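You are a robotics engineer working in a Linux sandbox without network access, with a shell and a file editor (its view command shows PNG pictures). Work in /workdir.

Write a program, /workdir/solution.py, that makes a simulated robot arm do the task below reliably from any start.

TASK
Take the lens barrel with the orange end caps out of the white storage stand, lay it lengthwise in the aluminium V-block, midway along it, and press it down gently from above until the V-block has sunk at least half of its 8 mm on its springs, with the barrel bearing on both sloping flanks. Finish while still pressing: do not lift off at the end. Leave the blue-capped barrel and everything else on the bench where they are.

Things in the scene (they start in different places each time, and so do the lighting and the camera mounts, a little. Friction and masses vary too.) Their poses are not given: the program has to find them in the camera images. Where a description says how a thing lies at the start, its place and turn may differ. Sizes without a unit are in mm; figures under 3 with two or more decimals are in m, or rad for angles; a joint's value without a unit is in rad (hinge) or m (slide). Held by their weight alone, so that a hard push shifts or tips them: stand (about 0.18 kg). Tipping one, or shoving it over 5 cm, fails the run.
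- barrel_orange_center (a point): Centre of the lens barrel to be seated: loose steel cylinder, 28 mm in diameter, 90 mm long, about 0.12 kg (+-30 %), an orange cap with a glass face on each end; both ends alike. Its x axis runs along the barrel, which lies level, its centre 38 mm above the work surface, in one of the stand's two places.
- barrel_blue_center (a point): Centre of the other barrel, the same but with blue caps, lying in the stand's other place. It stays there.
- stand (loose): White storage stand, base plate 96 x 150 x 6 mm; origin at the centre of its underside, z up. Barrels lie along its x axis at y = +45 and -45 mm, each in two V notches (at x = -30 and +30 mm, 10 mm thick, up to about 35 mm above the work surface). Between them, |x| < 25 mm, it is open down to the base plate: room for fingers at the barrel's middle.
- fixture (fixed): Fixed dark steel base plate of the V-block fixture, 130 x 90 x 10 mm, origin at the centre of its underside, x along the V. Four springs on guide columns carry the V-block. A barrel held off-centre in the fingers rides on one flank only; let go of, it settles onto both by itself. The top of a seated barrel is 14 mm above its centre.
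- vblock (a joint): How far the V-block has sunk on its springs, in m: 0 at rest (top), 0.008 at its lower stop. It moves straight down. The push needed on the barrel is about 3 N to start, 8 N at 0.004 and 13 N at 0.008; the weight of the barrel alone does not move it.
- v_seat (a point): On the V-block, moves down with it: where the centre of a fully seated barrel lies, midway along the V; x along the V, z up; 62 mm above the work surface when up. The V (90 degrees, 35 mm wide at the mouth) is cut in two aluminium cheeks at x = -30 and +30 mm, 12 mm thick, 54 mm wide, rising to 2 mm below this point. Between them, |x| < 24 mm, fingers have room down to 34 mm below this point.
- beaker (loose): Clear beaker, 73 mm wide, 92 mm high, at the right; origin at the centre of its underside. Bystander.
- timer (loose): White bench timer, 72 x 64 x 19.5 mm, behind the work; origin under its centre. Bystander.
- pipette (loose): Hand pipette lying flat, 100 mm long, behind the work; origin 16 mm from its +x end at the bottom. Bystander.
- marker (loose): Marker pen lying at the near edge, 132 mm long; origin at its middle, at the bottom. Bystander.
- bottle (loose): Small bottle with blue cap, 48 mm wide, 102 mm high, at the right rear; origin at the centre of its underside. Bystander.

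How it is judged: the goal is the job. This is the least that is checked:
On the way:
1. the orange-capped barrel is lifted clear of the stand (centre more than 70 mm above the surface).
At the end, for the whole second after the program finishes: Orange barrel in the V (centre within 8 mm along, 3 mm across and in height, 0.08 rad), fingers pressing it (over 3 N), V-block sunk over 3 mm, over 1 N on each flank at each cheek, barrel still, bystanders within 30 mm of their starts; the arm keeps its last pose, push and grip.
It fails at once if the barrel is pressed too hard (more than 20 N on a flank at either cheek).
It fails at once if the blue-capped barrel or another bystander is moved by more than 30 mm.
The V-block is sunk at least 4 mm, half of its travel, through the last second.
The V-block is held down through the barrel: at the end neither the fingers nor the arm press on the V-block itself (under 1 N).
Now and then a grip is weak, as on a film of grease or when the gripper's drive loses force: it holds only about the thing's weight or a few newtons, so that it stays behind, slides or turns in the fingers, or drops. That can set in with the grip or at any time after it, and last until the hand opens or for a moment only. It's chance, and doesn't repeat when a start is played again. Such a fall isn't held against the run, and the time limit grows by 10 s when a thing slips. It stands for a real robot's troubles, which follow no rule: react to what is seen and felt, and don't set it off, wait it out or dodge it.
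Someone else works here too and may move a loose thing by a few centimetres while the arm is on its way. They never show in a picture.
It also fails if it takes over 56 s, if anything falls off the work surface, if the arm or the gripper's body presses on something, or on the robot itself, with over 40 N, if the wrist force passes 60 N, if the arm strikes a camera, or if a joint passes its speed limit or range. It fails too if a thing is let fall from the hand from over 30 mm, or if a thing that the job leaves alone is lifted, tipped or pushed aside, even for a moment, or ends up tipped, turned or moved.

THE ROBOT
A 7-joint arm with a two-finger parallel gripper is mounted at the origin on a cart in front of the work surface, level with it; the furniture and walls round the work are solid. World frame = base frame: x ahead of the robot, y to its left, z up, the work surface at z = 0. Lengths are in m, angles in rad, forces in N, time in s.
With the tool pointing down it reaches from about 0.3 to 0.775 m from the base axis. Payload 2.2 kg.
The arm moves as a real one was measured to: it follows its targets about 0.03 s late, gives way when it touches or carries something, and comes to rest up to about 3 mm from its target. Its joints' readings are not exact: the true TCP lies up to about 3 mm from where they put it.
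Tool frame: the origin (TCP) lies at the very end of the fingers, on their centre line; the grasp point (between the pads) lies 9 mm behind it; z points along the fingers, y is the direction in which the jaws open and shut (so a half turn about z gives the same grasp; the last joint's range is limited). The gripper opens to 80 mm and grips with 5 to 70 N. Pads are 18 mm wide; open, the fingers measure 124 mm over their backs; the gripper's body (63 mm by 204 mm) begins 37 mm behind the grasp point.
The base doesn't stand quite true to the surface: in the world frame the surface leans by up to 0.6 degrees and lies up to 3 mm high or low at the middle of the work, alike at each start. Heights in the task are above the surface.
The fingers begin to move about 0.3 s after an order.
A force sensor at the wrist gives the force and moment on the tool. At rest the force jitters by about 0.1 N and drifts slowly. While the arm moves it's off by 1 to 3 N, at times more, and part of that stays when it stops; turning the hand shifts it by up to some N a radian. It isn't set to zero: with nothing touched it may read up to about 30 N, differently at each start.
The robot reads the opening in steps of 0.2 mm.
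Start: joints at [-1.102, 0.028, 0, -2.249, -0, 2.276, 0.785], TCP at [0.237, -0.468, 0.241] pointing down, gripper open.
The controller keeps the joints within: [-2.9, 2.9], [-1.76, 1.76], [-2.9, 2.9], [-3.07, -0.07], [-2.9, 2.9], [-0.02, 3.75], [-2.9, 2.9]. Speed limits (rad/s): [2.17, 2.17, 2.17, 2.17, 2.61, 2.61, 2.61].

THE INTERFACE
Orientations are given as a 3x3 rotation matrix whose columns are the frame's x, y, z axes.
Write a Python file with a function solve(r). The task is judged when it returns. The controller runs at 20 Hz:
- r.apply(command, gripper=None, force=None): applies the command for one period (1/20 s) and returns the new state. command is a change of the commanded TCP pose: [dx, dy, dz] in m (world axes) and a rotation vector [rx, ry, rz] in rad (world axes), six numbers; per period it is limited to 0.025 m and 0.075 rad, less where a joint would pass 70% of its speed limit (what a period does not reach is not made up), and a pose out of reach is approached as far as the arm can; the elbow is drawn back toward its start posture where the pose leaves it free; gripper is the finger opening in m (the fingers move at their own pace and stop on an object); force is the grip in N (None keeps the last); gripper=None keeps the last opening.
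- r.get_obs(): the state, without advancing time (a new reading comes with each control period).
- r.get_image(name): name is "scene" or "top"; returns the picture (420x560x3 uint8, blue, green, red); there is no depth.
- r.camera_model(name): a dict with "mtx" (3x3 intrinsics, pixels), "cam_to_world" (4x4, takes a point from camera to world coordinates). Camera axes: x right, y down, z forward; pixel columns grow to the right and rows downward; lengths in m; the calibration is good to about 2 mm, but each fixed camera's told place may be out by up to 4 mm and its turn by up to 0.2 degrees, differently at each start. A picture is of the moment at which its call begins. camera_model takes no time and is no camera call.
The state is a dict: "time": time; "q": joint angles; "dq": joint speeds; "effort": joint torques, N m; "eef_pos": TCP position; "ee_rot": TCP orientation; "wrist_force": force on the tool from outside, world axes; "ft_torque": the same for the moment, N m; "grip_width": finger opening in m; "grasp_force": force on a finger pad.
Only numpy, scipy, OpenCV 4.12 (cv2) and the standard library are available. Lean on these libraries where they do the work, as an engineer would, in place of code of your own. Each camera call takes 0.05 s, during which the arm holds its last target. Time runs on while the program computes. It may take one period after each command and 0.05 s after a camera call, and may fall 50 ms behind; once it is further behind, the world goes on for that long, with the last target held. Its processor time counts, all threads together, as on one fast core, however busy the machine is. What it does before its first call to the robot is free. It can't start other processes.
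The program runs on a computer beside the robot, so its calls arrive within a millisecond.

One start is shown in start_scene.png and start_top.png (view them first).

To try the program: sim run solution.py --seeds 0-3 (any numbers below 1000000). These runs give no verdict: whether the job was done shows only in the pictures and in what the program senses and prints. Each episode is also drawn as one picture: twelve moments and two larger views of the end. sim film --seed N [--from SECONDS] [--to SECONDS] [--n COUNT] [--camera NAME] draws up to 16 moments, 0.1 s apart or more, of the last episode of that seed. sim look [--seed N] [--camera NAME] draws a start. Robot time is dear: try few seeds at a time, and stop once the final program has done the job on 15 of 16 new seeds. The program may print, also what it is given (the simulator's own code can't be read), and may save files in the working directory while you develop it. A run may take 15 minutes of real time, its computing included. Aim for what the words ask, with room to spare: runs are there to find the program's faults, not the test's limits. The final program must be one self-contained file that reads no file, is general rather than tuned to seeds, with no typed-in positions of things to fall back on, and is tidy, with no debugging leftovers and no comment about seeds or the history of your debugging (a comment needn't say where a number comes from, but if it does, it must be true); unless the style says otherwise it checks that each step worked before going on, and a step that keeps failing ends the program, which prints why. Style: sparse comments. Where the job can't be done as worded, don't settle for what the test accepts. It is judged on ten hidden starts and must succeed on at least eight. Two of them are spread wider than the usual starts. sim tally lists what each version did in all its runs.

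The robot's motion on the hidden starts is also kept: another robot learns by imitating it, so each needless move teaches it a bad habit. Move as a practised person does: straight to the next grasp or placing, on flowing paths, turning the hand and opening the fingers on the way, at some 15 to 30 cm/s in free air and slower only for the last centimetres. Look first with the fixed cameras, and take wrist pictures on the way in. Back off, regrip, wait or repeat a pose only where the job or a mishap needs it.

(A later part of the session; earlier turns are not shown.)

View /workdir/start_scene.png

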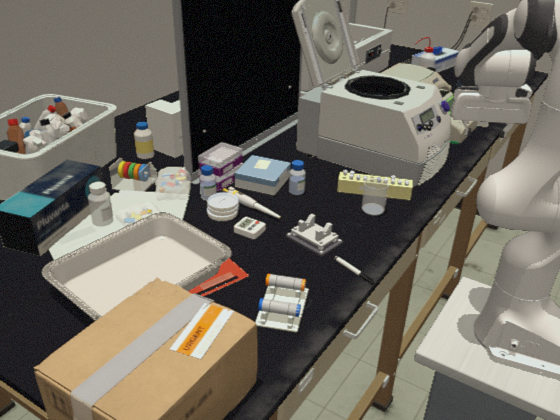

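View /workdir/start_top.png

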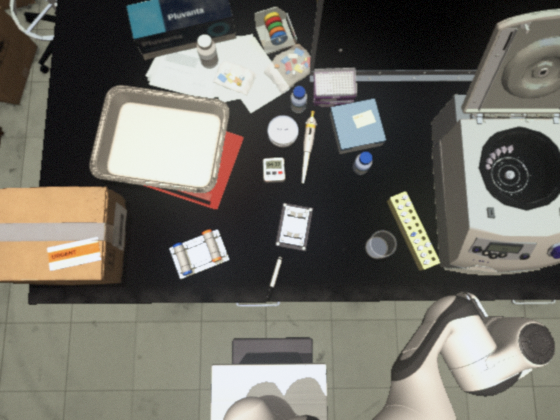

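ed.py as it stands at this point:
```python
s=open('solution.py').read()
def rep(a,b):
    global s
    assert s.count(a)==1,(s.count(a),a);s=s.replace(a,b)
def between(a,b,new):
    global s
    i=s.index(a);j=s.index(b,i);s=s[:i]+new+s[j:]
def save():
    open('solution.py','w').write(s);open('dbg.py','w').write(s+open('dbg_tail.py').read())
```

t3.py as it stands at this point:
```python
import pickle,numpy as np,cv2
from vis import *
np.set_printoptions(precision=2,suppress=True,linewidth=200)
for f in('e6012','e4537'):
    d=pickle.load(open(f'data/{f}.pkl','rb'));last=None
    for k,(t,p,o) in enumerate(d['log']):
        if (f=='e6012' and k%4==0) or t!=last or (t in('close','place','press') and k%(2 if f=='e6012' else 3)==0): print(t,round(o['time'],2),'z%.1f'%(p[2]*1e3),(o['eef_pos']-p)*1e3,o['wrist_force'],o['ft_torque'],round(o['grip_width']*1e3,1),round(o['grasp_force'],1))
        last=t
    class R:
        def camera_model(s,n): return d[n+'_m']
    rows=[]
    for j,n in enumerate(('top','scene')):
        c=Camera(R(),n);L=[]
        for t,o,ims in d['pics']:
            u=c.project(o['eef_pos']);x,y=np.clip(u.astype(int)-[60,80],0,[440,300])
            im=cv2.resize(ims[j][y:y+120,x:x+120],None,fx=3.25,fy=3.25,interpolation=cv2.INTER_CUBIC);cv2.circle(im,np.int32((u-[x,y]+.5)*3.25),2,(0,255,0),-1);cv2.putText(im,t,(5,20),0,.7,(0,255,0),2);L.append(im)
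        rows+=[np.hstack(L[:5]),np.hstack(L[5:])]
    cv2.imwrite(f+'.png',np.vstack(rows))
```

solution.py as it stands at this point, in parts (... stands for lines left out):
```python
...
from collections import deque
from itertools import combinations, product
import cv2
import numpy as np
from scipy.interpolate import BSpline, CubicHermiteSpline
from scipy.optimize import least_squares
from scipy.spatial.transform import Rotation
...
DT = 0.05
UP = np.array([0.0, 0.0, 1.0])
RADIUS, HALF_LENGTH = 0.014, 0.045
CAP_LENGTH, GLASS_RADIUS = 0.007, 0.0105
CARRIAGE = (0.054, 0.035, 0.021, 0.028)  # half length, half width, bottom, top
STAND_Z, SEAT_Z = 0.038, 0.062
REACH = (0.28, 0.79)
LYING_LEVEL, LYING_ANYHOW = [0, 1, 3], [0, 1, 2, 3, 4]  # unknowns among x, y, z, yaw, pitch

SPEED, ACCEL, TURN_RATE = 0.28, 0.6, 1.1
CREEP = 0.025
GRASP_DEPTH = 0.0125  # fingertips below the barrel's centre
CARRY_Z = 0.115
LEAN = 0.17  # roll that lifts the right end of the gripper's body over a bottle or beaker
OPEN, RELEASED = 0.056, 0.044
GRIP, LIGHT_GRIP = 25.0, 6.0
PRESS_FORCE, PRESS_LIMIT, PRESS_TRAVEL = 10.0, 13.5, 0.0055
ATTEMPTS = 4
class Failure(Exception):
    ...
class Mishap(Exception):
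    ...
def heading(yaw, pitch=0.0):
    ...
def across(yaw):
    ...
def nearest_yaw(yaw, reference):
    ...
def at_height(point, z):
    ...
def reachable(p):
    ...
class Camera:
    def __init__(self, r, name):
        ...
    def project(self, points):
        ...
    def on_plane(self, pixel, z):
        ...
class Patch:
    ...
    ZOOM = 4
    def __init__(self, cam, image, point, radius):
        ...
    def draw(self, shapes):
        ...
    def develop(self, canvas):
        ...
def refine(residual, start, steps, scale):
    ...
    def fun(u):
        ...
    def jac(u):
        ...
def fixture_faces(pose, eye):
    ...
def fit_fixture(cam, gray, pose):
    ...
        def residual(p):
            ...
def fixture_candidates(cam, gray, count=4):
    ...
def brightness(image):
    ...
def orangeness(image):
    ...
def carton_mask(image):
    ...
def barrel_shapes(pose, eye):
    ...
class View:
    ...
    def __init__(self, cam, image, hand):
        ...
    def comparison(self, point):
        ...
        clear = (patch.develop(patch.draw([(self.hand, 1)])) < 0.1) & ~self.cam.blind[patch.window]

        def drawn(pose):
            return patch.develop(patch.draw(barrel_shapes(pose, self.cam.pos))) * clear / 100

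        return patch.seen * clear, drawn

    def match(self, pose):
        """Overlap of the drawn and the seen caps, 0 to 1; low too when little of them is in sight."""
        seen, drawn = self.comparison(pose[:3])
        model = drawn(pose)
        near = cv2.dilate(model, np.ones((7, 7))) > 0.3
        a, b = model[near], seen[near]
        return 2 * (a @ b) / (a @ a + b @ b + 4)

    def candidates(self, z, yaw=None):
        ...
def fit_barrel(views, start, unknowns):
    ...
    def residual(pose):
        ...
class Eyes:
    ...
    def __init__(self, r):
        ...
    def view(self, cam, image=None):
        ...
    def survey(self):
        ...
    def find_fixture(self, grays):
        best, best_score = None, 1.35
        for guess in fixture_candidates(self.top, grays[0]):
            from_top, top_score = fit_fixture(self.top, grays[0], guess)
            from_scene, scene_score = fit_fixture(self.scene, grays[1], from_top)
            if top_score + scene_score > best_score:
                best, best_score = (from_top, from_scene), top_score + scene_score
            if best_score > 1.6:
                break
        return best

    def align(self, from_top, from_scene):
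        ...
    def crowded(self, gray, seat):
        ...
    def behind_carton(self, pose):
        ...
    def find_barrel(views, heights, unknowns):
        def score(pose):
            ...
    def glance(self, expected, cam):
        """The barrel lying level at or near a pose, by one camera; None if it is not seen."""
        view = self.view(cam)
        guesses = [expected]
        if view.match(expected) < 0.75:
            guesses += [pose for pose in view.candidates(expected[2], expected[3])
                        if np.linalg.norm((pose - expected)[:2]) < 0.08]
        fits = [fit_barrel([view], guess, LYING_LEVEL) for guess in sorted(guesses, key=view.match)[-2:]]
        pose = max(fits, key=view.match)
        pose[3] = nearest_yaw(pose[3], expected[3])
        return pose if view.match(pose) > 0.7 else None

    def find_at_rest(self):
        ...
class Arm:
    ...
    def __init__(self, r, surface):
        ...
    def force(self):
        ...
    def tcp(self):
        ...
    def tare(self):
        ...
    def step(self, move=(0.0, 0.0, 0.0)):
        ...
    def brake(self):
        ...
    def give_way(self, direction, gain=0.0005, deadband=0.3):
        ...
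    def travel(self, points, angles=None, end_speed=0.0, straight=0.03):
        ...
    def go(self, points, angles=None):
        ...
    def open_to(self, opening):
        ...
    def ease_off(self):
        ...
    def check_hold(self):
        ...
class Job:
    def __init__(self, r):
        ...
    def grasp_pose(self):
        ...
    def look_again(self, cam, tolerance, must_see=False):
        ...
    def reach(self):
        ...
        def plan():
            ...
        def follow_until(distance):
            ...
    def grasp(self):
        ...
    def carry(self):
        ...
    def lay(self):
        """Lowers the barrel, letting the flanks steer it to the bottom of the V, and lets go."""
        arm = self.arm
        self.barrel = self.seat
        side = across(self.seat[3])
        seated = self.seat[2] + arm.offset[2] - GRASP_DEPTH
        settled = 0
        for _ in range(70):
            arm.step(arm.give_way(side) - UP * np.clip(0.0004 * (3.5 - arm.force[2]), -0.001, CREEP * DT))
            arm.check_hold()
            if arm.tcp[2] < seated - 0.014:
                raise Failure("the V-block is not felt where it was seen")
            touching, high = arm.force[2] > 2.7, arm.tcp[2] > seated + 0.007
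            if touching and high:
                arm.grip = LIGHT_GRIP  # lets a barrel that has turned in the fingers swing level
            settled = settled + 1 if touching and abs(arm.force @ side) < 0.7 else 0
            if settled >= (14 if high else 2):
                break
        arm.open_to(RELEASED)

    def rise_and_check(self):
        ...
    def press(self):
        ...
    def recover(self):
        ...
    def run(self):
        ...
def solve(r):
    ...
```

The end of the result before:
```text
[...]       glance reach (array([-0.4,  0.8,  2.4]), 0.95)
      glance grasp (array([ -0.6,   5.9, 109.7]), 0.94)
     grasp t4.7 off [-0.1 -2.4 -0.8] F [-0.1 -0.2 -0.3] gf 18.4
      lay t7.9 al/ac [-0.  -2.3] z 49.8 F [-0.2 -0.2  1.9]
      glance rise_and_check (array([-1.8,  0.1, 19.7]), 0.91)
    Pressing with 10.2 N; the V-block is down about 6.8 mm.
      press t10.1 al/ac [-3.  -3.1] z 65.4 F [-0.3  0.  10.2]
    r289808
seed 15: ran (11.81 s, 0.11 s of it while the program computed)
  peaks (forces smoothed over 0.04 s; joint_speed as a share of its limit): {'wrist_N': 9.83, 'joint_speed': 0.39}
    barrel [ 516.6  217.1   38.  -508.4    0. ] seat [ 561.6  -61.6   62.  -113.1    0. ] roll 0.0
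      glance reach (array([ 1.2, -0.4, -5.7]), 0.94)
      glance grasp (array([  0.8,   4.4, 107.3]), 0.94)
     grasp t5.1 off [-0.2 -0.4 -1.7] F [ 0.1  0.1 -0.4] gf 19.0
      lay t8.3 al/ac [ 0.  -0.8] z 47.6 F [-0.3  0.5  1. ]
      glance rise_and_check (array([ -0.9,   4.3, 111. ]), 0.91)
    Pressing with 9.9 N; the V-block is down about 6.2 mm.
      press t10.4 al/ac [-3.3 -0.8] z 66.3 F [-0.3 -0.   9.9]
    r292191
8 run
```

```bash
cd /workdir; grep -c sees_both solution.py; python3 - <<'E'
from ed import *
rep("best_score > 1.6","best_score > 1.5")
rep("    def match(self, pose):",'''    def sees_both_caps(self, pose):
        _, drawn = self.comparison(pose[:3])
        stats = cv2.connectedComponentsWithStats(np.uint8(drawn(pose) > 0.25))[2]
        return np.sum(stats[1:, cv2.CC_STAT_AREA] > 25) > 1

    def match(self, pose):''')
rep("""        fits = [fit_barrel([view], guess, LYING_LEVEL) for guess in sorted(guesses, key=view.match)[-2:]]
""","""        fits = [fit_barrel([view], guess, LYING_LEVEL if view.sees_both_caps(guess) else SHIFTED)
                for guess in sorted(guesses, key=view.match)[-2:]]
""")
rep("LYING_LEVEL, LYING_ANYHOW = [0, 1, 3]","SHIFTED, LYING_LEVEL, LYING_ANYHOW = [0, 1], [0, 1, 3]")
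save()
E
OMP_NUM_THREADS=1 python3 t5.py > o.txt && sed -n '1p;12p' o.txt && sim run dbg.py --seeds 16-27 | grep -v -e drawn -e printed
```

```text
0
0 0.98 0.95 [-14.4   6.9  -4.4] [ 593.2 -110.3  -90.6] [ 466.6  225.5 -232.8] False False [(array([-0.4, -0.2, -6.2]), 0.92), (array([ 0.4, -0.5, -1.4]), 0.95)] 0.13s
11 0.90 0.68 [ 1.7  1.9 -4.4] [ 629.9 -159.6  165.6] [ 499.6  307.3 -638.7] True True [(array([  0.3,  -0.7, -13.1]), 0.91), (array([-1.1,  2.3,  0. ]), 0.86)] 0.15s
seed 16: ran (11.93 s, 0.13 s of it while the program computed)
  peaks (forces smoothed over 0.04 s; joint_speed as a share of its limit): {'wrist_N': 10.06, 'joint_speed': 0.38}
    barrel [419.7 151.8  38.  111.1   0. ] seat [ 593.8 -222.    62.   159.3    0. ] roll -0.17
      glance reach (array([ 0.4,  0.1, -2.6]), 0.95)
      glance grasp (array([-0.2,  0.8, -0. ]), 0.93)
     grasp t4.7 off [ 0.  -0.  -3.4] F [-0.2  0.  -0.2] gf 18.6
      lay t8.5 al/ac [ 0. -0.] z 48.6 F [-0.   0.3  1.8]
      glance rise_and_check (array([-2.2, -1.4, -0. ]), 0.88)
    Pressing with 9.9 N; the V-block is down about 6.5 mm.
      press t10.5 al/ac [-2.1  3.2] z 66.5 F [-0.4  0.4  9.9]
    r288400
seed 17: ran (11.44 s, 0.09 s of it while the program computed)
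  peaks (forces smoothed over 0.04 s; joint_speed as a share of its limit): {'wrist_N': 10.09, 'joint_speed': 0.28}
    barrel [553.   81.7  38.   34.9   0. ] seat [ 472.7 -154.9   62.    67.4    0. ] roll 0.0
      glance reach (array([-0.5,  0.1, -3.8]), 0.94)
      glance grasp (array([-1.1,  0.7, -0. ]), 0.94)
     grasp t4.6 off [ 0.  -1.  -0.6] F [-0.7 -0.3  0.1] gf 19.1
      lay t7.9 al/ac [ 0.  -0.8] z 47.2 F [-0.1  0.5  1.5]
      glance rise_and_check (array([-1. , -0.2,  0. ]), 0.91)
    Pressing with 10.1 N; the V-block is down about 6.2 mm.
      press t10.0 al/ac [-2.9 -0.2] z 65.4 F [-0.8  0.7 10.1]
    r311604
seed 18: ran (12.66 s, 0.11 s of it while the program computed)
  peaks (forces smoothed over 0.04 s; joint_speed as a share of its limit): {'wrist_N': 10.36, 'joint_speed': 0.58}
    barrel [ 459.   268.2   38.  -556.9    0. ] seat [ 460.8 -172.7   62.   234.2    0. ] roll -0.17
      glance reach (array([0., 0., 0.]), 0.95)
      glance grasp (array([-0.2, -0.1,  0. ]), 0.94)
     grasp t5.2 off [-1.4 -2.3 -1.4] F [-0.1  0.  -1.2] gf 18.9
      lay t9.2 al/ac [-0.  -3.4] z 48.5 F [ 0.2 -0.2  1.9]
      glance rise_and_check (array([-1.7, -0.8, -0. ]), 0.9)
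    Pressing with 10.1 N; the V-block is down about 7.1 mm.
      press t11.3 al/ac [-2.3  0.1] z 64.6 F [-1.2  0.6 10.1]
    r283473
seed 19: ran (11.45 s, 0.1 s of it while the program computed)
  peaks (forces smoothed over 0.04 s; joint_speed as a share of its limit): {'wrist_N': 9.87, 'joint_speed': 0.37}
    barrel [ 428.   136.1   38.  -326.3    0. ] seat [ 550.9 -116.2   62.   -64.8    0. ] roll 0.0
      glance reach (array([-1.1,  1.1,  4.8]), 0.95)
      glance grasp (array([-1.3,  1.1,  0. ]), 0.93)
     grasp t4.7 off [-0.9 -2.7 -0. ] F [ 0.3  0.  -0.6] gf 18.3
      lay t7.8 al/ac [ 0.  -1.3] z 50.6 F [-0.2 -0.5  1.5]
      glance rise_and_check (array([-1.3,  0.4,  0. ]), 0.92)
    Pressing with 10.0 N; the V-block is down about 6.2 mm.
      press t10.1 al/ac [-2.8 -1. ] z 65.9 F [-0.1 -0.1 10. ]
    r293521
seed 20: ran (12.71 s, 0.06 s of it while the program computed)
  peaks (forces smoothed over 0.04 s; joint_speed as a share of its limit): {'wrist_N': 10.07, 'joint_speed': 0.38}
    barrel [ 437.3  268.2   38.  -103.2    0. ] seat [ 480.1 -149.8   62.   305.1    0. ] roll 0.0
      glance reach (array([ 0.4, -0. ,  7.6]), 0.94)
      glance grasp (array([-0., -0.,  0.]), 0.92)
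     grasp t5.1 off [ 0.2  1.5 -0.8] F [-0.2 -0.4  0. ] gf 18.4
      lay t9.2 al/ac [-0.  6.] z 49.1 F [-0.3 -0.1  1.8]
      glance rise_and_check (array([-2.2, -0.1,  0. ]), 0.89)
    Pressing with 10.2 N; the V-block is down about 7.0 mm.
      press t11.3 al/ac [-2.8  7.7] z 65.1 F [-0.8  0.1 10.2]
    r319508
seed 21: ran (10.99 s, 0.14 s of it while the program computed)
  peaks (forces smoothed over 0.04 s; joint_speed as a share of its limit): {'wrist_N': 9.67, 'joint_speed': 0.3}
    barrel [526.9  31.7  38.  412.1   0. ] seat [ 473.7 -109.6   62.   199.4    0. ] roll 0.0
      glance reach (array([ 0. , -1.6, 16.3]), 0.93)
      glance grasp (array([-0.5, -1.7, -0. ]), 0.89)
     grasp t4.5 off [-0.1  0.3 -0.2] F [ 0.4 -0.5  0.4] gf 18.4
      lay t7.5 al/ac [ 0.  -1.6] z 47.7 F [ 0.7 -0.4  1.3]
      glance rise_and_check (array([-1. , -2.9,  0. ]), 0.87)
    Pressing with 10.1 N; the V-block is down about 6.2 mm.
      press t9.6 al/ac [-2.8 -1.1] z 65.6 F [-0.7  0.1 10.1]
    r312083
seed 22: ran (11.11 s, 0.11 s of it while the program computed)
  peaks (forces smoothed over 0.04 s; joint_speed as a share of its limit): {'wrist_N': 9.68, 'joint_speed': 0.3}
    barrel [531.3  56.9  38.  296.2   0. ] seat [ 548.4 -165.    62.   -80.6    0. ] roll 0.0
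      glance reach (array([ 0.3, -1.5, -5.7]), 0.93)
      glance grasp (array([-0.2, -0. , -0. ]), 0.89)
     grasp t4.6 off [-0.3  0.9 -3.5] F [-0.  -0.8  0.1] gf 19.2
      lay t7.7 al/ac [0. 1.] z 45.8 F [0.1 0.2 1.5]
      glance rise_and_check (array([-1.3, -1.8, -0. ]), 0.91)
    Pressing with 10.0 N; the V-block is down about 5.7 mm.
      press t9.7 al/ac [-2.3  1.4] z 66.3 F [-0.6  0.3 10. ]
    r316746
seed 23: ran (12.1 s, 0.1 s of it while the program computed)
  peaks (forces smoothed over 0.04 s; joint_speed as a share of its limit): {'wrist_N': 9.99, 'joint_speed': 0.33}
    barrel [ 439.6  236.3   38.  -138.7    0. ] seat [ 612.6 -102.    62.    32.8    0. ] roll 0.0
      glance reach (array([-1. ,  1.2, -0.1]), 0.94)
      glance grasp (array([-1.5,  1.5, -0. ]), 0.91)
     grasp t5.0 off [-0.1 -0.6 -1.5] F [ 0.   0.9 -0.4] gf 18.6
      lay t8.7 al/ac [-0.   2.9] z 49.8 F [-0.   0.3  1.8]
      glance rise_and_check (array([-2.2,  0.6,  0. ]), 0.89)
    Pressing with 10.2 N; the V-block is down about 6.3 mm.
      press t10.7 al/ac [-2.6  3.2] z 66.5 F [-0.7  0.4 10.2]
    r296672
seed 24: ran (11.93 s, 0.13 s of it while the program computed)
  peaks (forces smoothed over 0.04 s; joint_speed as a share of its limit): {'wrist_N': 9.91, 'joint_speed': 0.36}
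    barrel [417.8 183.8  38.  -28.1   0. ] seat [ 432.9 -179.9   62.  -459.     0. ] roll 0.0
      glance reach (array([0., 0., 0.]), 0.94)
      glance grasp (array([-0.6,  1. ,  0. ]), 0.9)
     grasp t4.8 off [-0.1 -3.3 -0.2] F [-0.   0.1 -0.1] gf 18.4
      lay t8.3 al/ac [-0.  -1.1] z 49.4 F [-0.1  0.1  1.7]
      glance rise_and_check (array([-1.6, -0.6,  0. ]), 0.89)
    Pressing with 10.0 N; the V-block is down about 7.0 mm.
      press t10.5 al/ac [-3.5 -1.2] z 64.7 F [-0.4 -0.3 10. ]
    r312739
seed 25: ran (10.92 s, 0.07 s of it while the program computed)
  peaks (forces smoothed over 0.04 s; joint_speed as a share of its limit): {'wrist_N': 9.93, 'joint_speed': 0.33}
    barrel [493.4 -36.5  38.    7.6   0. ] seat [ 582.4 -196.5   62.    91.1    0. ] roll 0.0
      glance reach (array([ 0.6, -0.4,  4.4]), 0.94)
      glance grasp (array([-0.4,  0.6,  0. ]), 0.92)
     grasp t4.2 off [-0.   0.1 -1.6] F [-0.3 -0.3  0.3] gf 18.5
      lay t7.3 al/ac [0.  1.2] z 48.5 F [ 0.5 -0.1  2.2]
      glance rise_and_check (array([-1.5, -0.4,  0. ]), 0.89)
    Pressing with 10.1 N; the V-block is down about 6.3 mm.
      press t9.5 al/ac [-2.5  1.9] z 66.4 F [-0.6  0.3 10.1]
    r295543
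seed 26: ran (12.4 s, 0.1 s of it while the program computed)
  peaks (forces smoothed over 0.04 s; joint_speed as a share of its limit): {'wrist_N': 10.21, 'joint_speed': 0.31}
    barrel [507.9 175.9  38.  135.1   0. ] seat [ 610.7 -249.3   62.    50.2    0. ] roll -0.17
      glance reach (array([-0.6, -0.2,  1.8]), 0.93)
      glance grasp (array([-1.1,  0.5,  0. ]), 0.9)
     grasp t4.9 off [ 0.3 -1.9 -3.3] F [-0.3 -0.1  0.1] gf 19.0
      lay t8.8 al/ac [ 0. -4.] z 47.4 F [-0.   0.5  1.3]
      glance rise_and_check (array([-1.1, -2.6, -0. ]), 0.88)
    Pressing with 10.2 N; the V-block is down about 6.4 mm.
      press t11.0 al/ac [-2.4 -1.4] z 66.8 F [-0.3  0.4 10.2]
    r293905
seed 27: ran (11.29 s, 0.14 s of it while the program computed)
  peaks (forces smoothed over 0.04 s; joint_speed as a share of its limit): {'wrist_N': 9.75, 'joint_speed': 0.62}
    barrel [ 463.3  115.9   38.  -515.2    0. ] seat [536.7 -84.7  62.  253.4   0. ] roll 0.0
      glance reach (array([-0. ,  0.1,  0.2]), 0.93)
      glance grasp (array([-1.2,  0.6,  0. ]), 0.93)
     grasp t4.7 off [-0.9 -1.5 -3.3] F [ 0.1 -0.1 -0.6] gf 18.4
      lay t7.9 al/ac [0.  2.4] z 46.3 F [ 0.1 -0.4  1.5]
      glance rise_and_check (array([-0.8, -1.7,  0. ]), 0.88)
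    Pressing with 10.0 N; the V-block is down about 5.8 mm.
      press t9.9 al/ac [-2.6  3.6] z 66.2 F [-0.5  0.3 10. ]
    r300581
12 run
```

```bash
cd /workdir; cat > t6.py <<'E'
import pickle,numpy as np,cv2,sys
from solution import *
np.set_printoptions(precision=1,suppress=True,linewidth=200)
T=[];Z=[]
for f in sys.argv[1:]:
    d=pickle.load(open(f'data/{f}.pkl','rb'))
    class R:
        def camera_model(s,n): return d[n+'_m']
    c=[(o['grasp_force'],o['grip_width']*1e3) for t,_,o in d['log'] if t=='carry']
    print(f,np.min(c,0),np.max(c,0))
    a,b=[cv2.cvtColor(d['pics'][k][3],cv2.COLOR_BGR2GRAY) for k in(1,-1)]
    im=cv2.resize(np.dstack([b,b,a])[150:350,190:420],None,fx=1.7,fy=1.7);cv2.putText(im,f,(250,330),0,.6,(0,255,0),2);T.append(im)
    x,y=Camera(R(),'scene').project(d['seat'][:3]-[0,0,.02]).astype(int)-36
    Z.append(cv2.resize(d['pics'][-1][3][y:y+72,x:x+72],None,fx=5.4,fy=5.4,interpolation=cv2.INTER_CUBIC))
for n,L in(('t',T),('s',Z)):
    while len(L)%5:L.append(L[0]*0)
    cv2.imwrite(n+'.png',np.vstack([np.hstack(L[k:k+5]) for k in range(0,len(L),5)]))
E
python3 t6.py r288498 r285860 r301917 r291776 r295106 r313480 r289808 r292191 r288400 r311604 r283473 r293521 r319508 r312083 r316746 r296672 r312739 r295543 r293905 r300581
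python3 - <<'E'
import pickle,numpy as np
np.set_printoptions(precision=1,suppress=True,linewidth=200)
d=pickle.load(open('/workdir/data/r319508.pkl','rb'))
for t,c,o in d['log']:
    if 7.3<o['time']<9.3 or 4.6<o['time']<5.2: print(t[:5],round(o['time'],2),c[:3]*1e3,o['eef_pos']*1e3,o['wrist_force'],round(o['grip_width']*1e3,1),round(o['grasp_force'],1))
print(np.array([np.linalg.norm(c[:3])*2e3 for t,c,o in d['log']]).round())
E
```

View /workdir/t.png

```text
r288498 [25.  27.4] [25.  27.4]
r285860 [25.  27.4] [25.  27.4]
r301917 [25.  27.4] [25.  27.4]
r291776 [25.  27.4] [25.  27.4]
r295106 [25.  27.4] [25.  27.4]
r313480 [24.9 27.4] [24.9 27.4]
r289808 [25.  27.4] [25.  27.4]
r292191 [25.  27.4] [25.  27.4]
r288400 [25.  27.4] [25.  27.4]
r311604 [25.  27.4] [25.  27.4]
r283473 [25.  27.4] [25.  27.4]
r293521 [25.  27.4] [25.  27.4]
r319508 [25.  27.4] [25.  27.4]
r312083 [25.  27.4] [25.  27.4]
r316746 [25.  27.4] [25.  27.4]
r296672 [25.  27.4] [25.  27.4]
r312739 [25.  27.4] [25.  27.4]
r295543 [25.  27.4] [25.  27.4]
r293905 [25.  27.4] [25.  27.4]
r300581 [25.  27.4] [25.  27.4]
grasp 4.61 [0. 0. 0.] [437.6 267.5  24.3] [ 5.1 -3.4  1.6] 49.9 0.0
grasp 4.66 [0. 0. 0.] [437.7 267.4  24.4] [ 4.9 -3.6  1.6] 45.1 0.0
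grasp 4.71 [0. 0. 0.] [437.8 267.4  24.4] [ 4.9 -3.6  1.7] 40.7 0.0
grasp 4.76 [0. 0. 0.] [437.9 267.4  24.3] [ 4.8 -3.5  1.6] 37.9 0.0
grasp 4.81 [0. 0. 0.] [437.9 267.4  24.3] [ 4.7 -3.6  1.6] 36.1 0.0
grasp 4.86 [0. 0. 0.] [438.  267.5  24.3] [ 4.8 -3.6  1.4] 34.4 0.0
grasp 4.91 [0. 0. 0.] [438.  267.6  24.3] [ 5.  -2.7  1.3] 33.0 0.4
grasp 4.96 [0.  0.3 0. ] [438.  268.2  24.4] [ 4.9 -2.5  1.2] 31.7 0.4
grasp 5.01 [0.  0.5 0. ] [437.9 268.7  24.5] [ 5.4 -2.4  1.5] 30.3 0.5
grasp 5.06 [0.1 0.6 0. ] [437.7 269.1  24.5] [ 5.1 -2.9  1.9] 28.8 0.5
grasp 5.11 [0.  0.2 0. ] [437.6 269.4  24.5] [ 4.7 -3.8  1.7] 27.5 18.4
carry 5.16 [0.  0.  0.9] [437.6 269.4  24.5] [ 4.8 -3.3  0.4] 27.4 25.0
carry 7.31 [ 0.6 -6.  -4.9] [ 477.1 -135.6  111.2] [ 4.7 -4.6  1.1] 27.4 25.0
carry 7.36 [ 0.5 -5.  -7.1] [ 477.3 -139.9  106.1] [ 4.1 -4.7  1.8] 27.4 25.0
carry 7.41 [ 0.4 -3.4 -8.4] [ 477.6 -143.7   98.5] [ 4.7 -4.4  2.3] 27.4 25.0
carry 7.46 [ 0.2 -1.9 -7.4] [ 477.9 -146.8   88.9] [ 4.9 -4.5  1.6] 27.4 25.0
carry 7.51 [ 0.1 -1.  -6.1] [ 477.9 -148.9   79.1] [ 4.5 -5.8 -0.2] 27.4 25.0
carry 7.56 [ 0.1 -0.5 -4.8] [ 478.1 -149.7   71. ] [ 4.6 -5.9 -2.2] 27.4 25.0
carry 7.61 [ 0.  -0.3 -3.8] [ 478.6 -149.5   65.8] [ 4.9 -5.2 -2.3] 27.4 25.0
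carry 7.66 [ 0.  -0.1 -3. ] [ 479.2 -148.9   63.4] [ 5.2 -4.5 -1.1] 27.4 25.0
carry 7.71 [ 0.  -0.1 -2.3] [ 479.5 -148.5   62.7] [ 4.6 -4.4 -0. ] 27.4 25.0
carry 7.76 [ 0.  -0.  -1.8] [ 479.5 -148.5   62.4] [ 4.8 -4.5  0.5] 27.4 25.0
carry 7.81 [ 0.  -0.  -1.4] [ 479.3 -148.7   61.6] [ 4.7 -4.4  0.7] 27.4 25.0
lay 7.86 [-0.  0. -1.] [ 479.1 -148.9   60.3] [ 4.5 -4.2  0.3] 27.4 25.0
lay 7.91 [-0.   0.1 -1.1] [ 479.  -149.    58.7] [ 4.6 -4.6  0.3] 27.4 25.0
lay 7.96 [-0.   0.  -1.1] [ 479.  -149.    57.2] [ 4.4 -4.3  0.2] 27.4 25.0
lay 8.01 [-0.   0.1 -1.2] [ 479.1 -148.8   55.9] [ 4.4 -4.5  0.3] 27.4 25.0
lay 8.06 [-0.   0.  -1.1] [ 479.2 -148.4   54.9] [ 3.7 -2.6  2.9] 27.4 25.0
lay 8.11 [-0.3  1.  -0.1] [ 479.3 -147.7   54.7] [ 4.8 -4.2  0.6] 27.4 25.0
lay 8.16 [-0.  0. -1.] [ 479.4 -147.4   54.4] [ 4.9 -4.1  0.7] 27.4 25.0
lay 8.21 [-0.   0.1 -1. ] [ 479.4 -147.3   53.9] [ 3.9 -2.8  3.4] 27.4 25.0
lay 8.26 [-0.3  0.8  0.1] [ 479.4 -146.8   53.6] [ 3.3 -3.   2.9] 27.4 25.0
lay 8.31 [-0.3  0.8 -0.1] [ 479.4 -146.2   53.3] [ 4.3 -4.7  0.4] 27.4 25.0
lay 8.36 [-0.   0.  -1.1] [ 479.3 -145.9   52.7] [ 3.5 -3.   3.4] 27.4 25.0
lay 8.41 [-0.3  0.8  0.1] [ 479.2 -145.3   52.3] [ 4.8 -4.8  0.3] 27.4 25.0
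lay 8.46 [-0.   0.  -1.1] [ 479.  -144.9   51.7] [ 4.1 -3.9  2.1] 27.4 25.0
lay 8.51 [-0.1  0.3 -0.4] [ 478.9 -144.4   51.2] [ 4.  -3.9  1.7] 27.4 25.0
lay 8.56 [-0.1  0.3 -0.5] [ 478.9 -144.    50.8] [ 3.8 -2.9  2.7] 27.4 25.0
lay 8.61 [-0.2  0.8 -0.1] [ 478.8 -143.6   50.4] [ 4.4 -4.2  0.9] 27.4 25.0
lay 8.66 [-0.   0.1 -0.9] [ 478.7 -143.3   50. ] [ 4.1 -3.2  2.5] 27.4 25.0
lay 8.71 [-0.2  0.6 -0.2] [ 478.7 -143.    49.7] [ 3.9 -4.9  2.9] 27.4 25.0
lay 8.76 [-0.  0. -0.] [ 478.7 -143.    49.6] [ 3.9 -4.4  3.6] 27.4 25.0
lay 8.81 [0. 0. 0.] [ 478.7 -143.    49.6] [ 4.  -4.2  3.4] 27.4 25.0
lay 8.86 [0. 0. 0.] [ 478.7 -143.    49.6] [ 4.  -4.2  3.5] 27.4 25.0
lay 8.91 [0. 0. 0.] [ 478.7 -143.    49.6] [ 4.  -4.   3.5] 27.4 25.0
lay 8.96 [0. 0. 0.] [ 478.6 -143.    49.6] [ 4.1 -4.1  3.3] 27.4 25.0
lay 9.01 [0. 0. 0.] [ 478.6 -143.    49.6] [ 4.3 -4.2  3.2] 27.4 25.0
lay 9.06 [0. 0. 0.] [ 478.6 -143.    49.5] [ 4.2 -4.3  3.3] 27.4 25.0
lay 9.11 [0. 0. 0.] [ 478.6 -143.    49.5] [ 4.6 -4.9  1.4] 29.7 0.0
lay 9.16 [0. 0. 0.] [ 478.5 -143.2   49.3] [ 4.7 -5.1  1.4] 33.7 0.0
lay 9.21 [0. 0. 0.] [ 478.4 -143.3   49.1] [ 4.6 -4.7  1.4] 38.2 0.0
rise_ 9.26 [0.  0.  0.7] [ 478.4 -143.5   49.1] [ 4.5 -4.8  1.1] 41.9 0.0
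[ 1.  4.  7. 10. 13. 16. 19. 22. 25. 27. 28. 28. 28. 28. 28. 28. 28. 28. 28. 28. 28. 28. 28. 28. 28. 28. 28. 28. 28. 28. 28. 28. 28. 28. 28. 28. 28. 28. 28. 28. 28. 28. 28. 28. 28. 28. 28. 28. 28.
 28. 28. 28. 28. 28. 28. 28. 28. 25. 22. 19. 16. 14. 11. 10. 12. 15. 18. 21. 23. 20. 17. 14. 11.  9.  7.  5.  4.  3.  1.  0.  0.  0.  0.  0.  0.  0.  0.  0.  0.  0.  0.  0.  0.  1.  1.  1.  0.  2.
  5.  8. 11. 13. 16. 19. 22. 23. 20. 17. 15. 15. 17. 20. 23. 26. 28. 28. 28. 28. 28. 28. 28. 28. 28. 28. 28. 28. 28. 28. 28. 28. 28. 28. 28. 28. 28. 26. 23. 20. 18. 16. 16. 17. 18. 15. 12. 10.  8.
  6.  5.  4.  3.  2.  2.  2.  2.  2.  2.  2.  2.  2.  2.  2.  2.  2.  1.  1.  2.  2.  1.  0.  0.  0.  0.  0.  0.  0.  0.  0.  0.  1.  4.  7.  9. 12. 10.  8.  6.  5.  4.  3.  1.  0.  0.  0.  0.  0.
  0.  3.  3.  3.  3.  3.  3.  3.  3.  3.  3.  3.  3.  3.  3.  3.  3.  3.  2.  1.  1.  0.  0.  0.]
```

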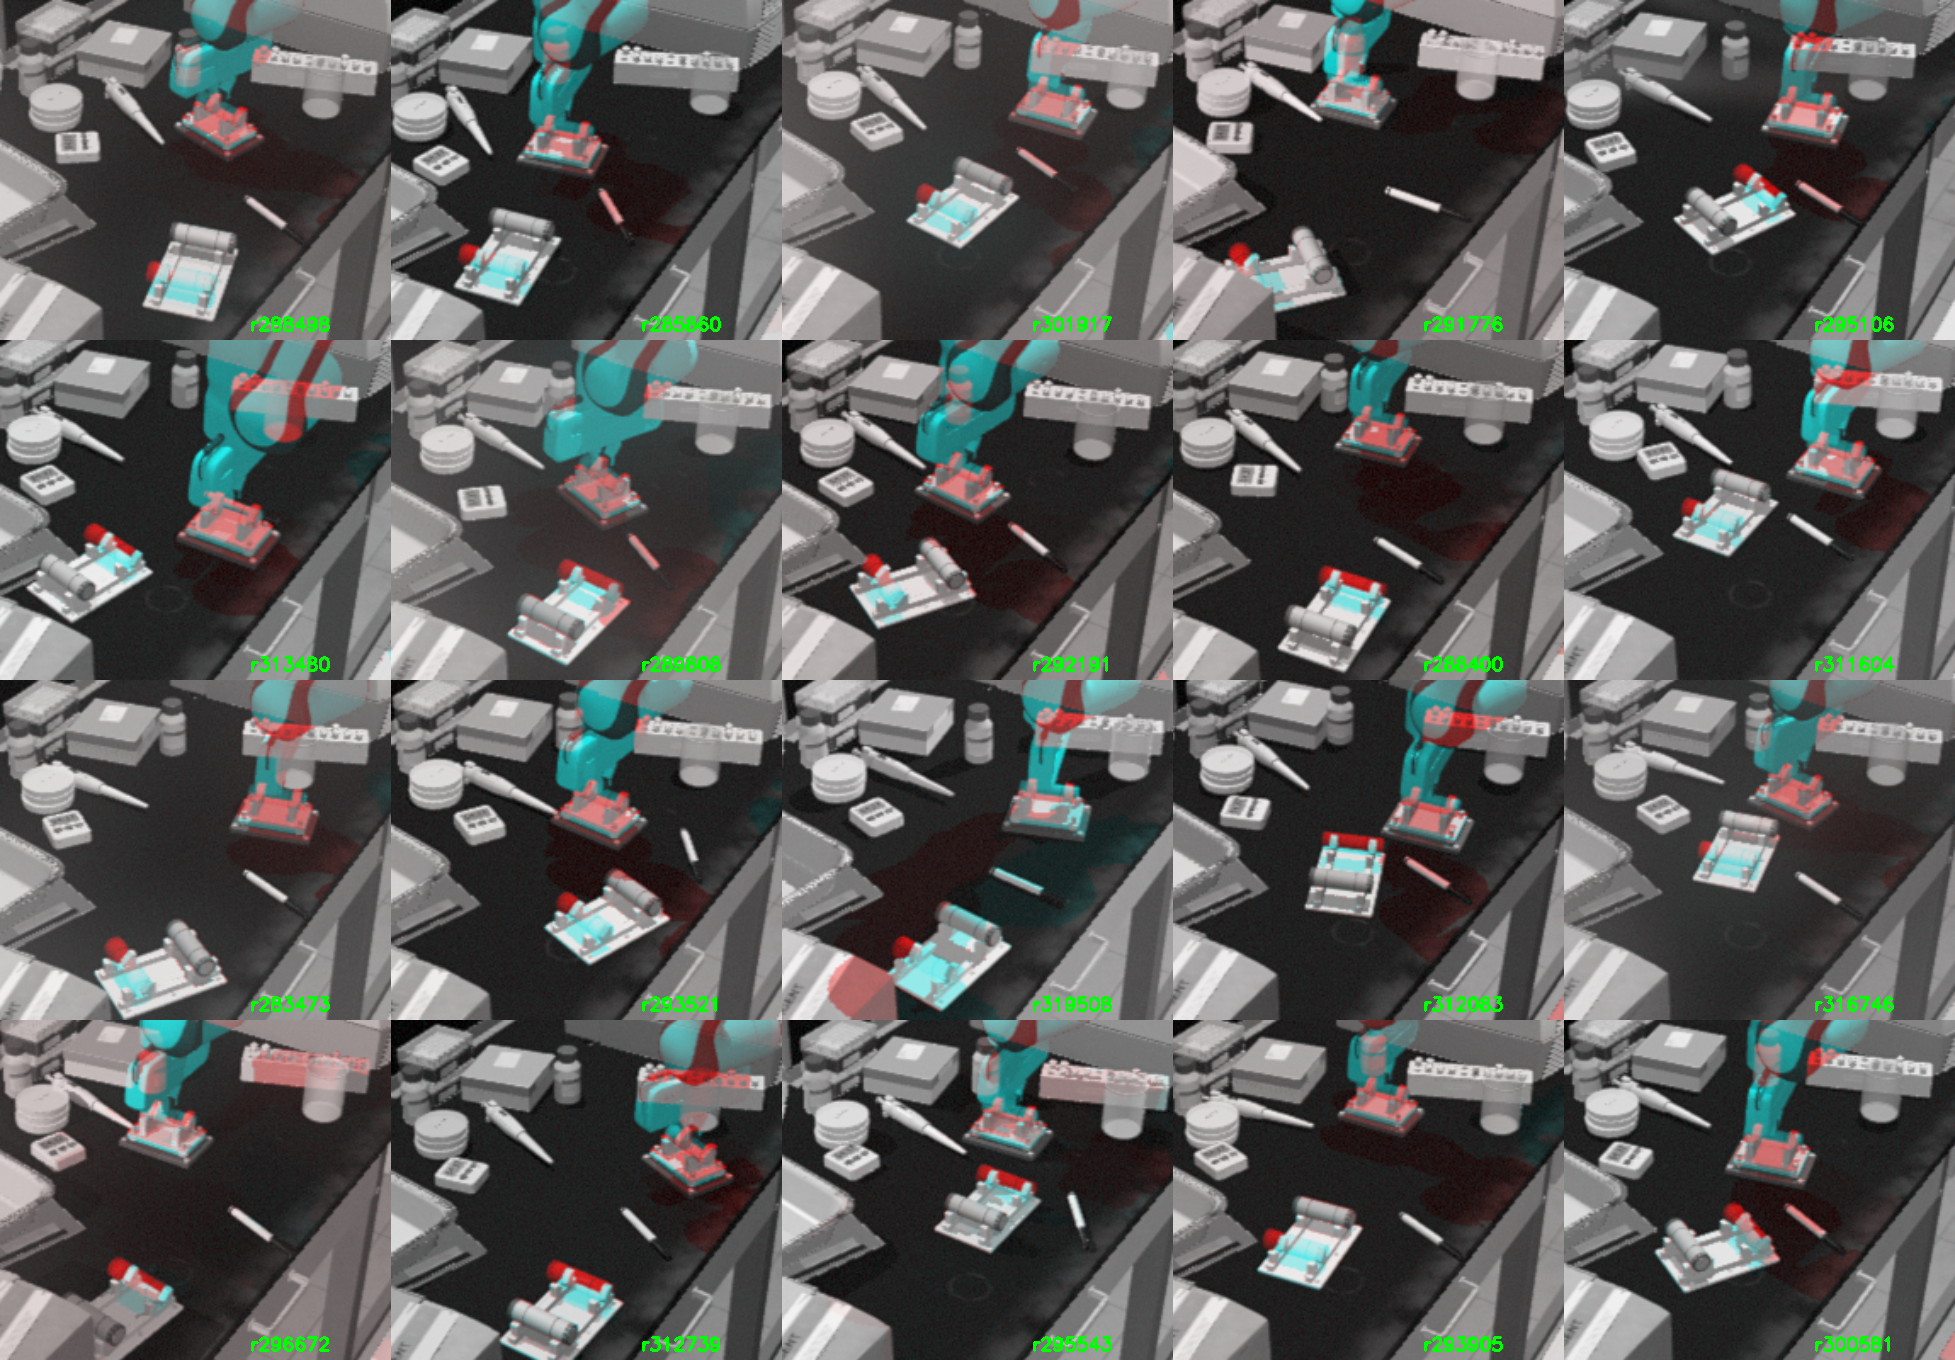

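```bash
cd /workdir; python3 - <<'E'
from ed import *
rep("""            arm.step(arm.give_way(side) - UP * np.clip(0.0004 * (3.5 - arm.force[2]), -0.001, CREEP * DT))
""","""            move = arm.give_way(side) - UP * np.clip(0.0004 * (3.5 - arm.force[2]), -0.001, CREEP * DT)
            arm.step(0.6 * move + 0.4 * arm.velocity * DT)
""")
save()
E
cat > inj.py <<'E'

_init=Job.__init__
def _i(s,r):
    _init(s,r);s.n=0
    if MODE=='move':
        g=np.random.default_rng(int(s.seat[0]*1e3));a=g.uniform(0,6.28);d=np.r_[.035*heading(a),g.uniform(-.25,.25),0];s.barrel=s.barrel+d;print('stale by',d*1e3)
Job.__init__=_i
_gp=Job.grasp_pose
def _g(s):
    p,a=_gp(s)
    if MODE=='tilt' and s.n==0:a[1]=.45*(1 if int(s.seat[0]*100)%2 else -1)
    return p,a
Job.grasp_pose=_g
_c=Job.carry
def _cc(s):
    s.n+=1
    if s.n>1 or MODE not in('stay','drop'): return _c(s)
    A=s.arm;st=A.step;k=[0];k0=0 if MODE=='stay' else 4+int(s.seat[0]*1e3)//3%26
    print('drop at',k0)
    if MODE=='stay':
        A.opening=.0305
        for _ in range(8):st()
    def step(*a):
        k[0]+=1;A.opening=.0305 if k0<=k[0]<k0+4 else 0.;st(*a)
    A.step=step
    try:_c(s)
    finally:del A.step
Job.carry=_cc
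E
cat > ri.sh <<'E'
(cat solution.py; echo "MODE='$1'"; cat inj.py dbg_tail.py) > i_$1.py; echo "=== $1"; sim run i_$1.py --seeds $2 | grep -v -e printed
E
sh ri.sh move 30-32; sh ri.sh stay 33; sh ri.sh tilt 34-35; sh ri.sh drop 36-39
```

```text
=== move
seed 30: ran (12.28 s, 0.08 s of it while the program computed)
  peaks (forces smoothed over 0.04 s; joint_speed as a share of its limit): {'wrist_N': 9.84, 'joint_speed': 0.38}
    stale by [ -20.1  -28.6    0.  -168.3    0. ]
    barrel [375.  235.3  38.  447.1   0. ] seat [ 558.7 -100.4   62.   110.2    0. ] roll 0.0
      glance reach (array([ 30.5,  20.1, 167.9]), 0.93)
      glance grasp (array([0.5, 0.8, 0. ]), 0.93)
     grasp t5.1 off [ 0.4 -0.6 -0.7] F [ 0.2  0.4 -0.2] gf 19.0
      lay t8.7 al/ac [0.  2.2] z 50.7 F [ 0.  -0.2  1.8]
      glance rise_and_check (array([-2. , -0.9,  0. ]), 0.87)
    Pressing with 9.8 N; the V-block is down about 6.8 mm.
      press t10.9 al/ac [-2.8  2.9] z 66.3 F [-0.3  0.3  9.8]
    r280789
seed 31: ran (11.1 s, 0.15 s of it while the program computed)
  peaks (forces smoothed over 0.04 s; joint_speed as a share of its limit): {'wrist_N': 9.96, 'joint_speed': 0.62}
    stale by [ -34.6   -5.5    0.  -238.5    0. ]
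    barrel [510.3 -43.4  38.  -95.2   0. ] seat [ 445.8 -177.3   62.  -216.2    0. ] roll -0.17
      glance reach (array([ 35.5,   6.5, 244. ]), 0.91)
      glance grasp (array([-0.9,  1.8,  0. ]), 0.87)
     grasp t4.4 off [-0.4  2.7 -0.5] F [-0.1 -0.4 -0.3] gf 18.5
      lay t7.6 al/ac [-0.  -5.5] z 47.0 F [0.1 0.2 1.5]
      glance rise_and_check (array([-2.7, -1.2,  0. ]), 0.89)
    Pressing with 9.9 N; the V-block is down about 6.2 mm.
      press t9.7 al/ac [-2.8 -2.8] z 65.3 F [-0.9  0.5  9.9]
    r283284
seed 32: ran (12.32 s, 0.17 s of it while the program computed)
  peaks (forces smoothed over 0.04 s; joint_speed as a share of its limit): {'wrist_N': 10.25, 'joint_speed': 0.31}
    stale by [  25.3  -24.2    0.  -190.7    0. ]
    barrel [459.2 246.8  38.   25.4   0. ] seat [631.2 -54.5  62.  -94.5   0. ] roll 0.0
      glance reach (array([-25.3,  26. , 191. ]), 0.92)
      glance grasp (array([-0. ,  0.3,  0. ]), 0.88)
     grasp t5.3 off [ 1.  -4.7  1. ] F [-0.4  0.3 -0.6] gf 18.9
      lay t8.8 al/ac [0.  0.8] z 52.5 F [-0.1  0.   2.2]
      glance rise_and_check (array([-1.1, -0.2, -0. ]), 0.89)
    Pressing with 10.2 N; the V-block is down about 6.6 mm.
      press t10.9 al/ac [-2.9  0.9] z 66.6 F [-0.9 -0.  10.2]
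    r306955
seed 30 drawn, picture: /workdir/pics/film_51_30.png
seed 31 drawn, picture: /workdir/pics/film_51_31.png
seed 32 drawn, picture: /workdir/pics/film_51_32.png
3 run
=== stay
seed 33: ran (14.9 s, 0.1 s of it while the program computed)
  peaks (forces smoothed over 0.04 s; joint_speed as a share of its limit): {'wrist_N': 9.95, 'joint_speed': 0.42}
    barrel [ 452.7   28.6   38.  -194.9    0. ] seat [ 514.2 -255.7   62.   297.2    0. ] roll -0.17
      glance reach (array([ 0.8, -0.6,  0.9]), 0.93)
      glance grasp (array([-0.2,  0.3, -0. ]), 0.9)
     grasp t4.3 off [ 0.1  0.7 -0.7] F [-0.2 -0.6  0.4] gf 18.4
    drop at 0
    Attempt 1: the barrel is not in the fingers.
      glance recover (array([ 0.5, -0.3,  4.9]), 0.93)
    barrel [ 453.1   28.2   38.  -190.     0. ] seat [ 514.2 -255.7   62.   297.2    0. ] roll -0.17
      glance grasp (array([-0.9,  0.8,  0. ]), 0.91)
     grasp t8.1 off [ 0.3  1.3 -0.7] F [ 0.  -0.7  0.1] gf 18.5
      lay t11.4 al/ac [-0.  -0.9] z 49.8 F [-0.1 -0.1  1.6]
      glance rise_and_check (array([-1.5, -3.6,  0. ]), 0.87)
    Pressing with 9.9 N; the V-block is down about 6.3 mm.
      press t13.5 al/ac [-1.7  2.9] z 66.1 F [-0.5  0.2  9.9]
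    r314092
seed 33 drawn, picture: /workdir/pics/film_52_33.png
1 run
=== tilt
seed 34: stopped at 4.63 s: the program stopped with an error, or used up its computing time (4.63 s, 0.13 s of it while the program computed)
  peaks (forces smoothed over 0.04 s; joint_speed as a share of its limit): {'wrist_N': 7.61, 'joint_speed': 0.72}
    Traceback (most recent call last):
      File "/workdir/i_tilt.py", line 747, in solve
        try:_solve(w)
            ~~~~~~^^^
      File "/workdir/i_tilt.py", line 685, in solve
        Job(r).run()
        ~~~~~~~~~~^^
      File "/workdir/i_tilt.py", line 669, in run
        self.recover()
        ~~~~~~~~~~~~^^
      File "/workdir/i_tilt.py", line 734, in g
        x=f(s,*a);A=s.arm
      File "/workdir/i_tilt.py", line 656, in recover
        arm.go([at_height(arm.pos, self.barrel[2] + 0.07)])
        ~~~~~~^^^^^^^^^^^^^^^^^^^^^^^^^^^^^^^^^^^^^^^^^^^^^
      File "/workdir/i_tilt.py", line 462, in go
        for _ in self.travel(points, angles):
                 ~~~~~~~~~~~^^^^^^^^^^^^^^^^
      File "/workdir/i_tilt.py", line 457, in travel
        self.angles = start + turn * u * u * (3 - 2 * u)
                      ~~~~~~^~~~~~~~~~~~~~~~~~~~~~~~~~~~
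    ValueError: operands could not be broadcast together with shapes (3,) (2,) 
    barrel [480.1 337.4  38.  -48.    0. ] seat [532.3  -6.   62.  409.    0. ] roll 0.0
      glance reach (array([ 0.,  0., -0.]), 0.93)
      glance reach None
    Attempt 1: the fingers met something on the way down.
    r315367
seed 35: ran (12.67 s, 0.12 s of it while the program computed)
  peaks (forces smoothed over 0.04 s; joint_speed as a share of its limit): {'wrist_N': 9.79, 'joint_speed': 0.45}
    barrel [499.2  99.9  38.  382.    0. ] seat [ 485.9 -263.    62.  -476.4    0. ] roll -0.17
      glance reach (array([ 0.,  0., -0.]), 0.92)
      glance grasp (array([ 0.,  0., -0.]), 0.89)
     grasp t4.7 off [-0.3  0.9  1.3] F [-0.8 -0.3  0.2] gf 19.6
      lay t9.0 al/ac [ 0.  -2.1] z 47.3 F [-0.1 -3.9 -2.5]
      glance rise_and_check (array([-3.4, -1.4,  0. ]), 0.91)
    Pressing with 10.1 N; the V-block is down about 6.2 mm.
      press t11.3 al/ac [-2.8  0.2] z 65.9 F [-0.4  0.3 10.1]
    r308224
seed 34 drawn, picture: /workdir/pics/film_54_34.png
seed 35 drawn, picture: /workdir/pics/film_54_35.png
2 run
=== drop
seed 36: stopped at 6.04 s: the program stopped with an error, or used up its computing time (6.04 s, 0.09 s of it while the program computed)
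  peaks (forces smoothed over 0.04 s; joint_speed as a share of its limit): {'wrist_N': 3.31, 'joint_speed': 0.38}
    Traceback (most recent call last):
      File "/workdir/i_drop.py", line 747, in solve
        try:_solve(w)
            ~~~~~~^^^
      File "/workdir/i_drop.py", line 685, in solve
        Job(r).run()
        ~~~~~~~~~~^^
      File "/workdir/i_drop.py", line 669, in run
        self.recover()
        ~~~~~~~~~~~~^^
      File "/workdir/i_drop.py", line 734, in g
        x=f(s,*a);A=s.arm
      File "/workdir/i_drop.py", line 660, in recover
        arm.go([at_height(arm.pos, 0.2), 0.36 * heading(bearing) + 0.22 * UP])
        ~~~~~~^^^^^^^^^^^^^^^^^^^^^^^^^^^^^^^^^^^^^^^^^^^^^^^^^^^^^^^^^^^^^^^^
      File "/workdir/i_drop.py", line 462, in go
        for _ in self.travel(points, angles):
                 ~~~~~~~~~~~^^^^^^^^^^^^^^^^
      File "/workdir/i_drop.py", line 457, in travel
        self.angles = start + turn * u * u * (3 - 2 * u)
                      ~~~~~~^~~~~~~~~~~~~~~~~~~~~~~~~~~~
    ValueError: operands could not be broadcast together with shapes (3,) (2,) 
    barrel [ 434.2   81.5   38.  -360.6    0. ] seat [ 497.7 -224.7   62.  -304.9    0. ] roll -0.17
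      glance reach (array([ 0.7, -0.2,  7.7]), 0.94)
      glance grasp (array([0., 0., 0.]), 0.94)
     grasp t4.5 off [ 0.   0.  -2.4] F [ 0.3 -0.  -0. ] gf 18.6
    drop at 13
    Attempt 1: the barrel is not in the fingers.
      glance recover None
    r283966
seed 37: stopped at 6.57 s: the program stopped with an error, or used up its computing time (6.57 s, 0.07 s of it while the program computed)
  peaks (forces smoothed over 0.04 s; joint_speed as a share of its limit): {'wrist_N': 3.25, 'joint_speed': 0.33}
    Traceback (most recent call last):
      File "/workdir/i_drop.py", line 747, in solve
        try:_solve(w)
            ~~~~~~^^^
      File "/workdir/i_drop.py", line 685, in solve
        Job(r).run()
        ~~~~~~~~~~^^
      File "/workdir/i_drop.py", line 669, in run
        self.recover()
        ~~~~~~~~~~~~^^
      File "/workdir/i_drop.py", line 734, in g
        x=f(s,*a);A=s.arm
      File "/workdir/i_drop.py", line 660, in recover
        arm.go([at_height(arm.pos, 0.2), 0.36 * heading(bearing) + 0.22 * UP])
        ~~~~~~^^^^^^^^^^^^^^^^^^^^^^^^^^^^^^^^^^^^^^^^^^^^^^^^^^^^^^^^^^^^^^^^
      File "/workdir/i_drop.py", line 462, in go
        for _ in self.travel(points, angles):
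                 ~~~~~~~~~~~^^^^^^^^^^^^^^^^
      File "/workdir/i_drop.py", line 457, in travel
        self.angles = start + turn * u * u * (3 - 2 * u)
                      ~~~~~~^~~~~~~~~~~~~~~~~~~~~~~~~~~~
    ValueError: operands could not be broadcast together with shapes (3,) (2,) 
    barrel [ 449.   195.3   38.  -112.4    0. ] seat [ 662.5 -117.7   62.   238.5    0. ] roll -0.17
      glance reach (array([-1. ,  1.4,  1.6]), 0.93)
      glance grasp (array([-1.3,  1.9, -0. ]), 0.9)
     grasp t4.9 off [-0.1 -1.2  0.2] F [ 0.2 -0.2 -0.3] gf 18.8
    drop at 16
    Attempt 1: the barrel is not in the fingers.
      glance recover None
    r316303
seed 38: stopped at 6.77 s: the program stopped with an error, or used up its computing time (6.77 s, 0.17 s of it while the program computed)
  peaks (forces smoothed over 0.04 s; joint_speed as a share of its limit): {'wrist_N': 2.51, 'joint_speed': 0.32}
    Traceback (most recent call last):
      File "/workdir/i_drop.py", line 747, in solve
        try:_solve(w)
            ~~~~~~^^^
      File "/workdir/i_drop.py", line 685, in solve
        Job(r).run()
        ~~~~~~~~~~^^
      File "/workdir/i_drop.py", line 669, in run
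        self.recover()
        ~~~~~~~~~~~~^^
      File "/workdir/i_drop.py", line 734, in g
        x=f(s,*a);A=s.arm
      File "/workdir/i_drop.py", line 660, in recover
        arm.go([at_height(arm.pos, 0.2), 0.36 * heading(bearing) + 0.22 * UP])
        ~~~~~~^^^^^^^^^^^^^^^^^^^^^^^^^^^^^^^^^^^^^^^^^^^^^^^^^^^^^^^^^^^^^^^^
      File "/workdir/i_drop.py", line 462, in go
        for _ in self.travel(points, angles):
                 ~~~~~~~~~~~^^^^^^^^^^^^^^^^
      File "/workdir/i_drop.py", line 457, in travel
        self.angles = start + turn * u * u * (3 - 2 * u)
                      ~~~~~~^~~~~~~~~~~~~~~~~~~~~~~~~~~~
    ValueError: operands could not be broadcast together with shapes (3,) (2,) 
    barrel [481.5 107.4  38.  191.7   0. ] seat [ 449.3 -220.4   62.  -108.7    0. ] roll -0.17
      glance reach (array([ 0.4, -1. , -1.1]), 0.91)
      glance grasp (array([ 0.,  0., -0.]), 0.87)
     grasp t4.7 off [-0.   0.1  0.7] F [-0.3  0.2  0.1] gf 19.1
    drop at 23
    Attempt 1: the barrel is not in the fingers.
      glance recover None
    r296255
seed 39: stopped at 7.74 s: the program stopped with an error, or used up its computing time (7.74 s, 0.14 s of it while the program computed)
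  peaks (forces smoothed over 0.04 s; joint_speed as a share of its limit): {'wrist_N': 3.2, 'joint_speed': 0.34}
    Traceback (most recent call last):
      File "/workdir/i_drop.py", line 747, in solve
        try:_solve(w)
            ~~~~~~^^^
      File "/workdir/i_drop.py", line 685, in solve
        Job(r).run()
        ~~~~~~~~~~^^
      File "/workdir/i_drop.py", line 669, in run
        self.recover()
        ~~~~~~~~~~~~^^
      File "/workdir/i_drop.py", line 734, in g
        x=f(s,*a);A=s.arm
      File "/workdir/i_drop.py", line 660, in recover
        arm.go([at_height(arm.pos, 0.2), 0.36 * heading(bearing) + 0.22 * UP])
        ~~~~~~^^^^^^^^^^^^^^^^^^^^^^^^^^^^^^^^^^^^^^^^^^^^^^^^^^^^^^^^^^^^^^^^
      File "/workdir/i_drop.py", line 462, in go
        for _ in self.travel(points, angles):
                 ~~~~~~~~~~~^^^^^^^^^^^^^^^^
      File "/workdir/i_drop.py", line 457, in travel
        self.angles = start + turn * u * u * (3 - 2 * u)
                      ~~~~~~^~~~~~~~~~~~~~~~~~~~~~~~~~~~
    ValueError: operands could not be broadcast together with shapes (3,) (2,) 
    barrel [422.6 315.3  38.  254.9   0. ] seat [ 465.2 -113.6   62.    58.     0. ] roll 0.0
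      glance reach (array([-0.2, -0.9, -4.1]), 0.91)
      glance reach (array([ 0.1,  1.3, -0. ]), 0.91)
      glance grasp (array([ 0.1,  0.8, -0. ]), 0.9)
     grasp t5.4 off [-0.1  0.5  0.3] F [-0.2  0.1  0.5] gf 19.0
    drop at 29
    Attempt 1: the barrel is not in the fingers.
      glance recover None
    r302472
seed 36 drawn, picture: /workdir/pics/film_58_36.png
seed 37 drawn, picture: /workdir/pics/film_58_37.png
seed 38 drawn, picture: /workdir/pics/film_58_38.png
seed 39 drawn, picture: /workdir/pics/film_58_39.png
4 run
```

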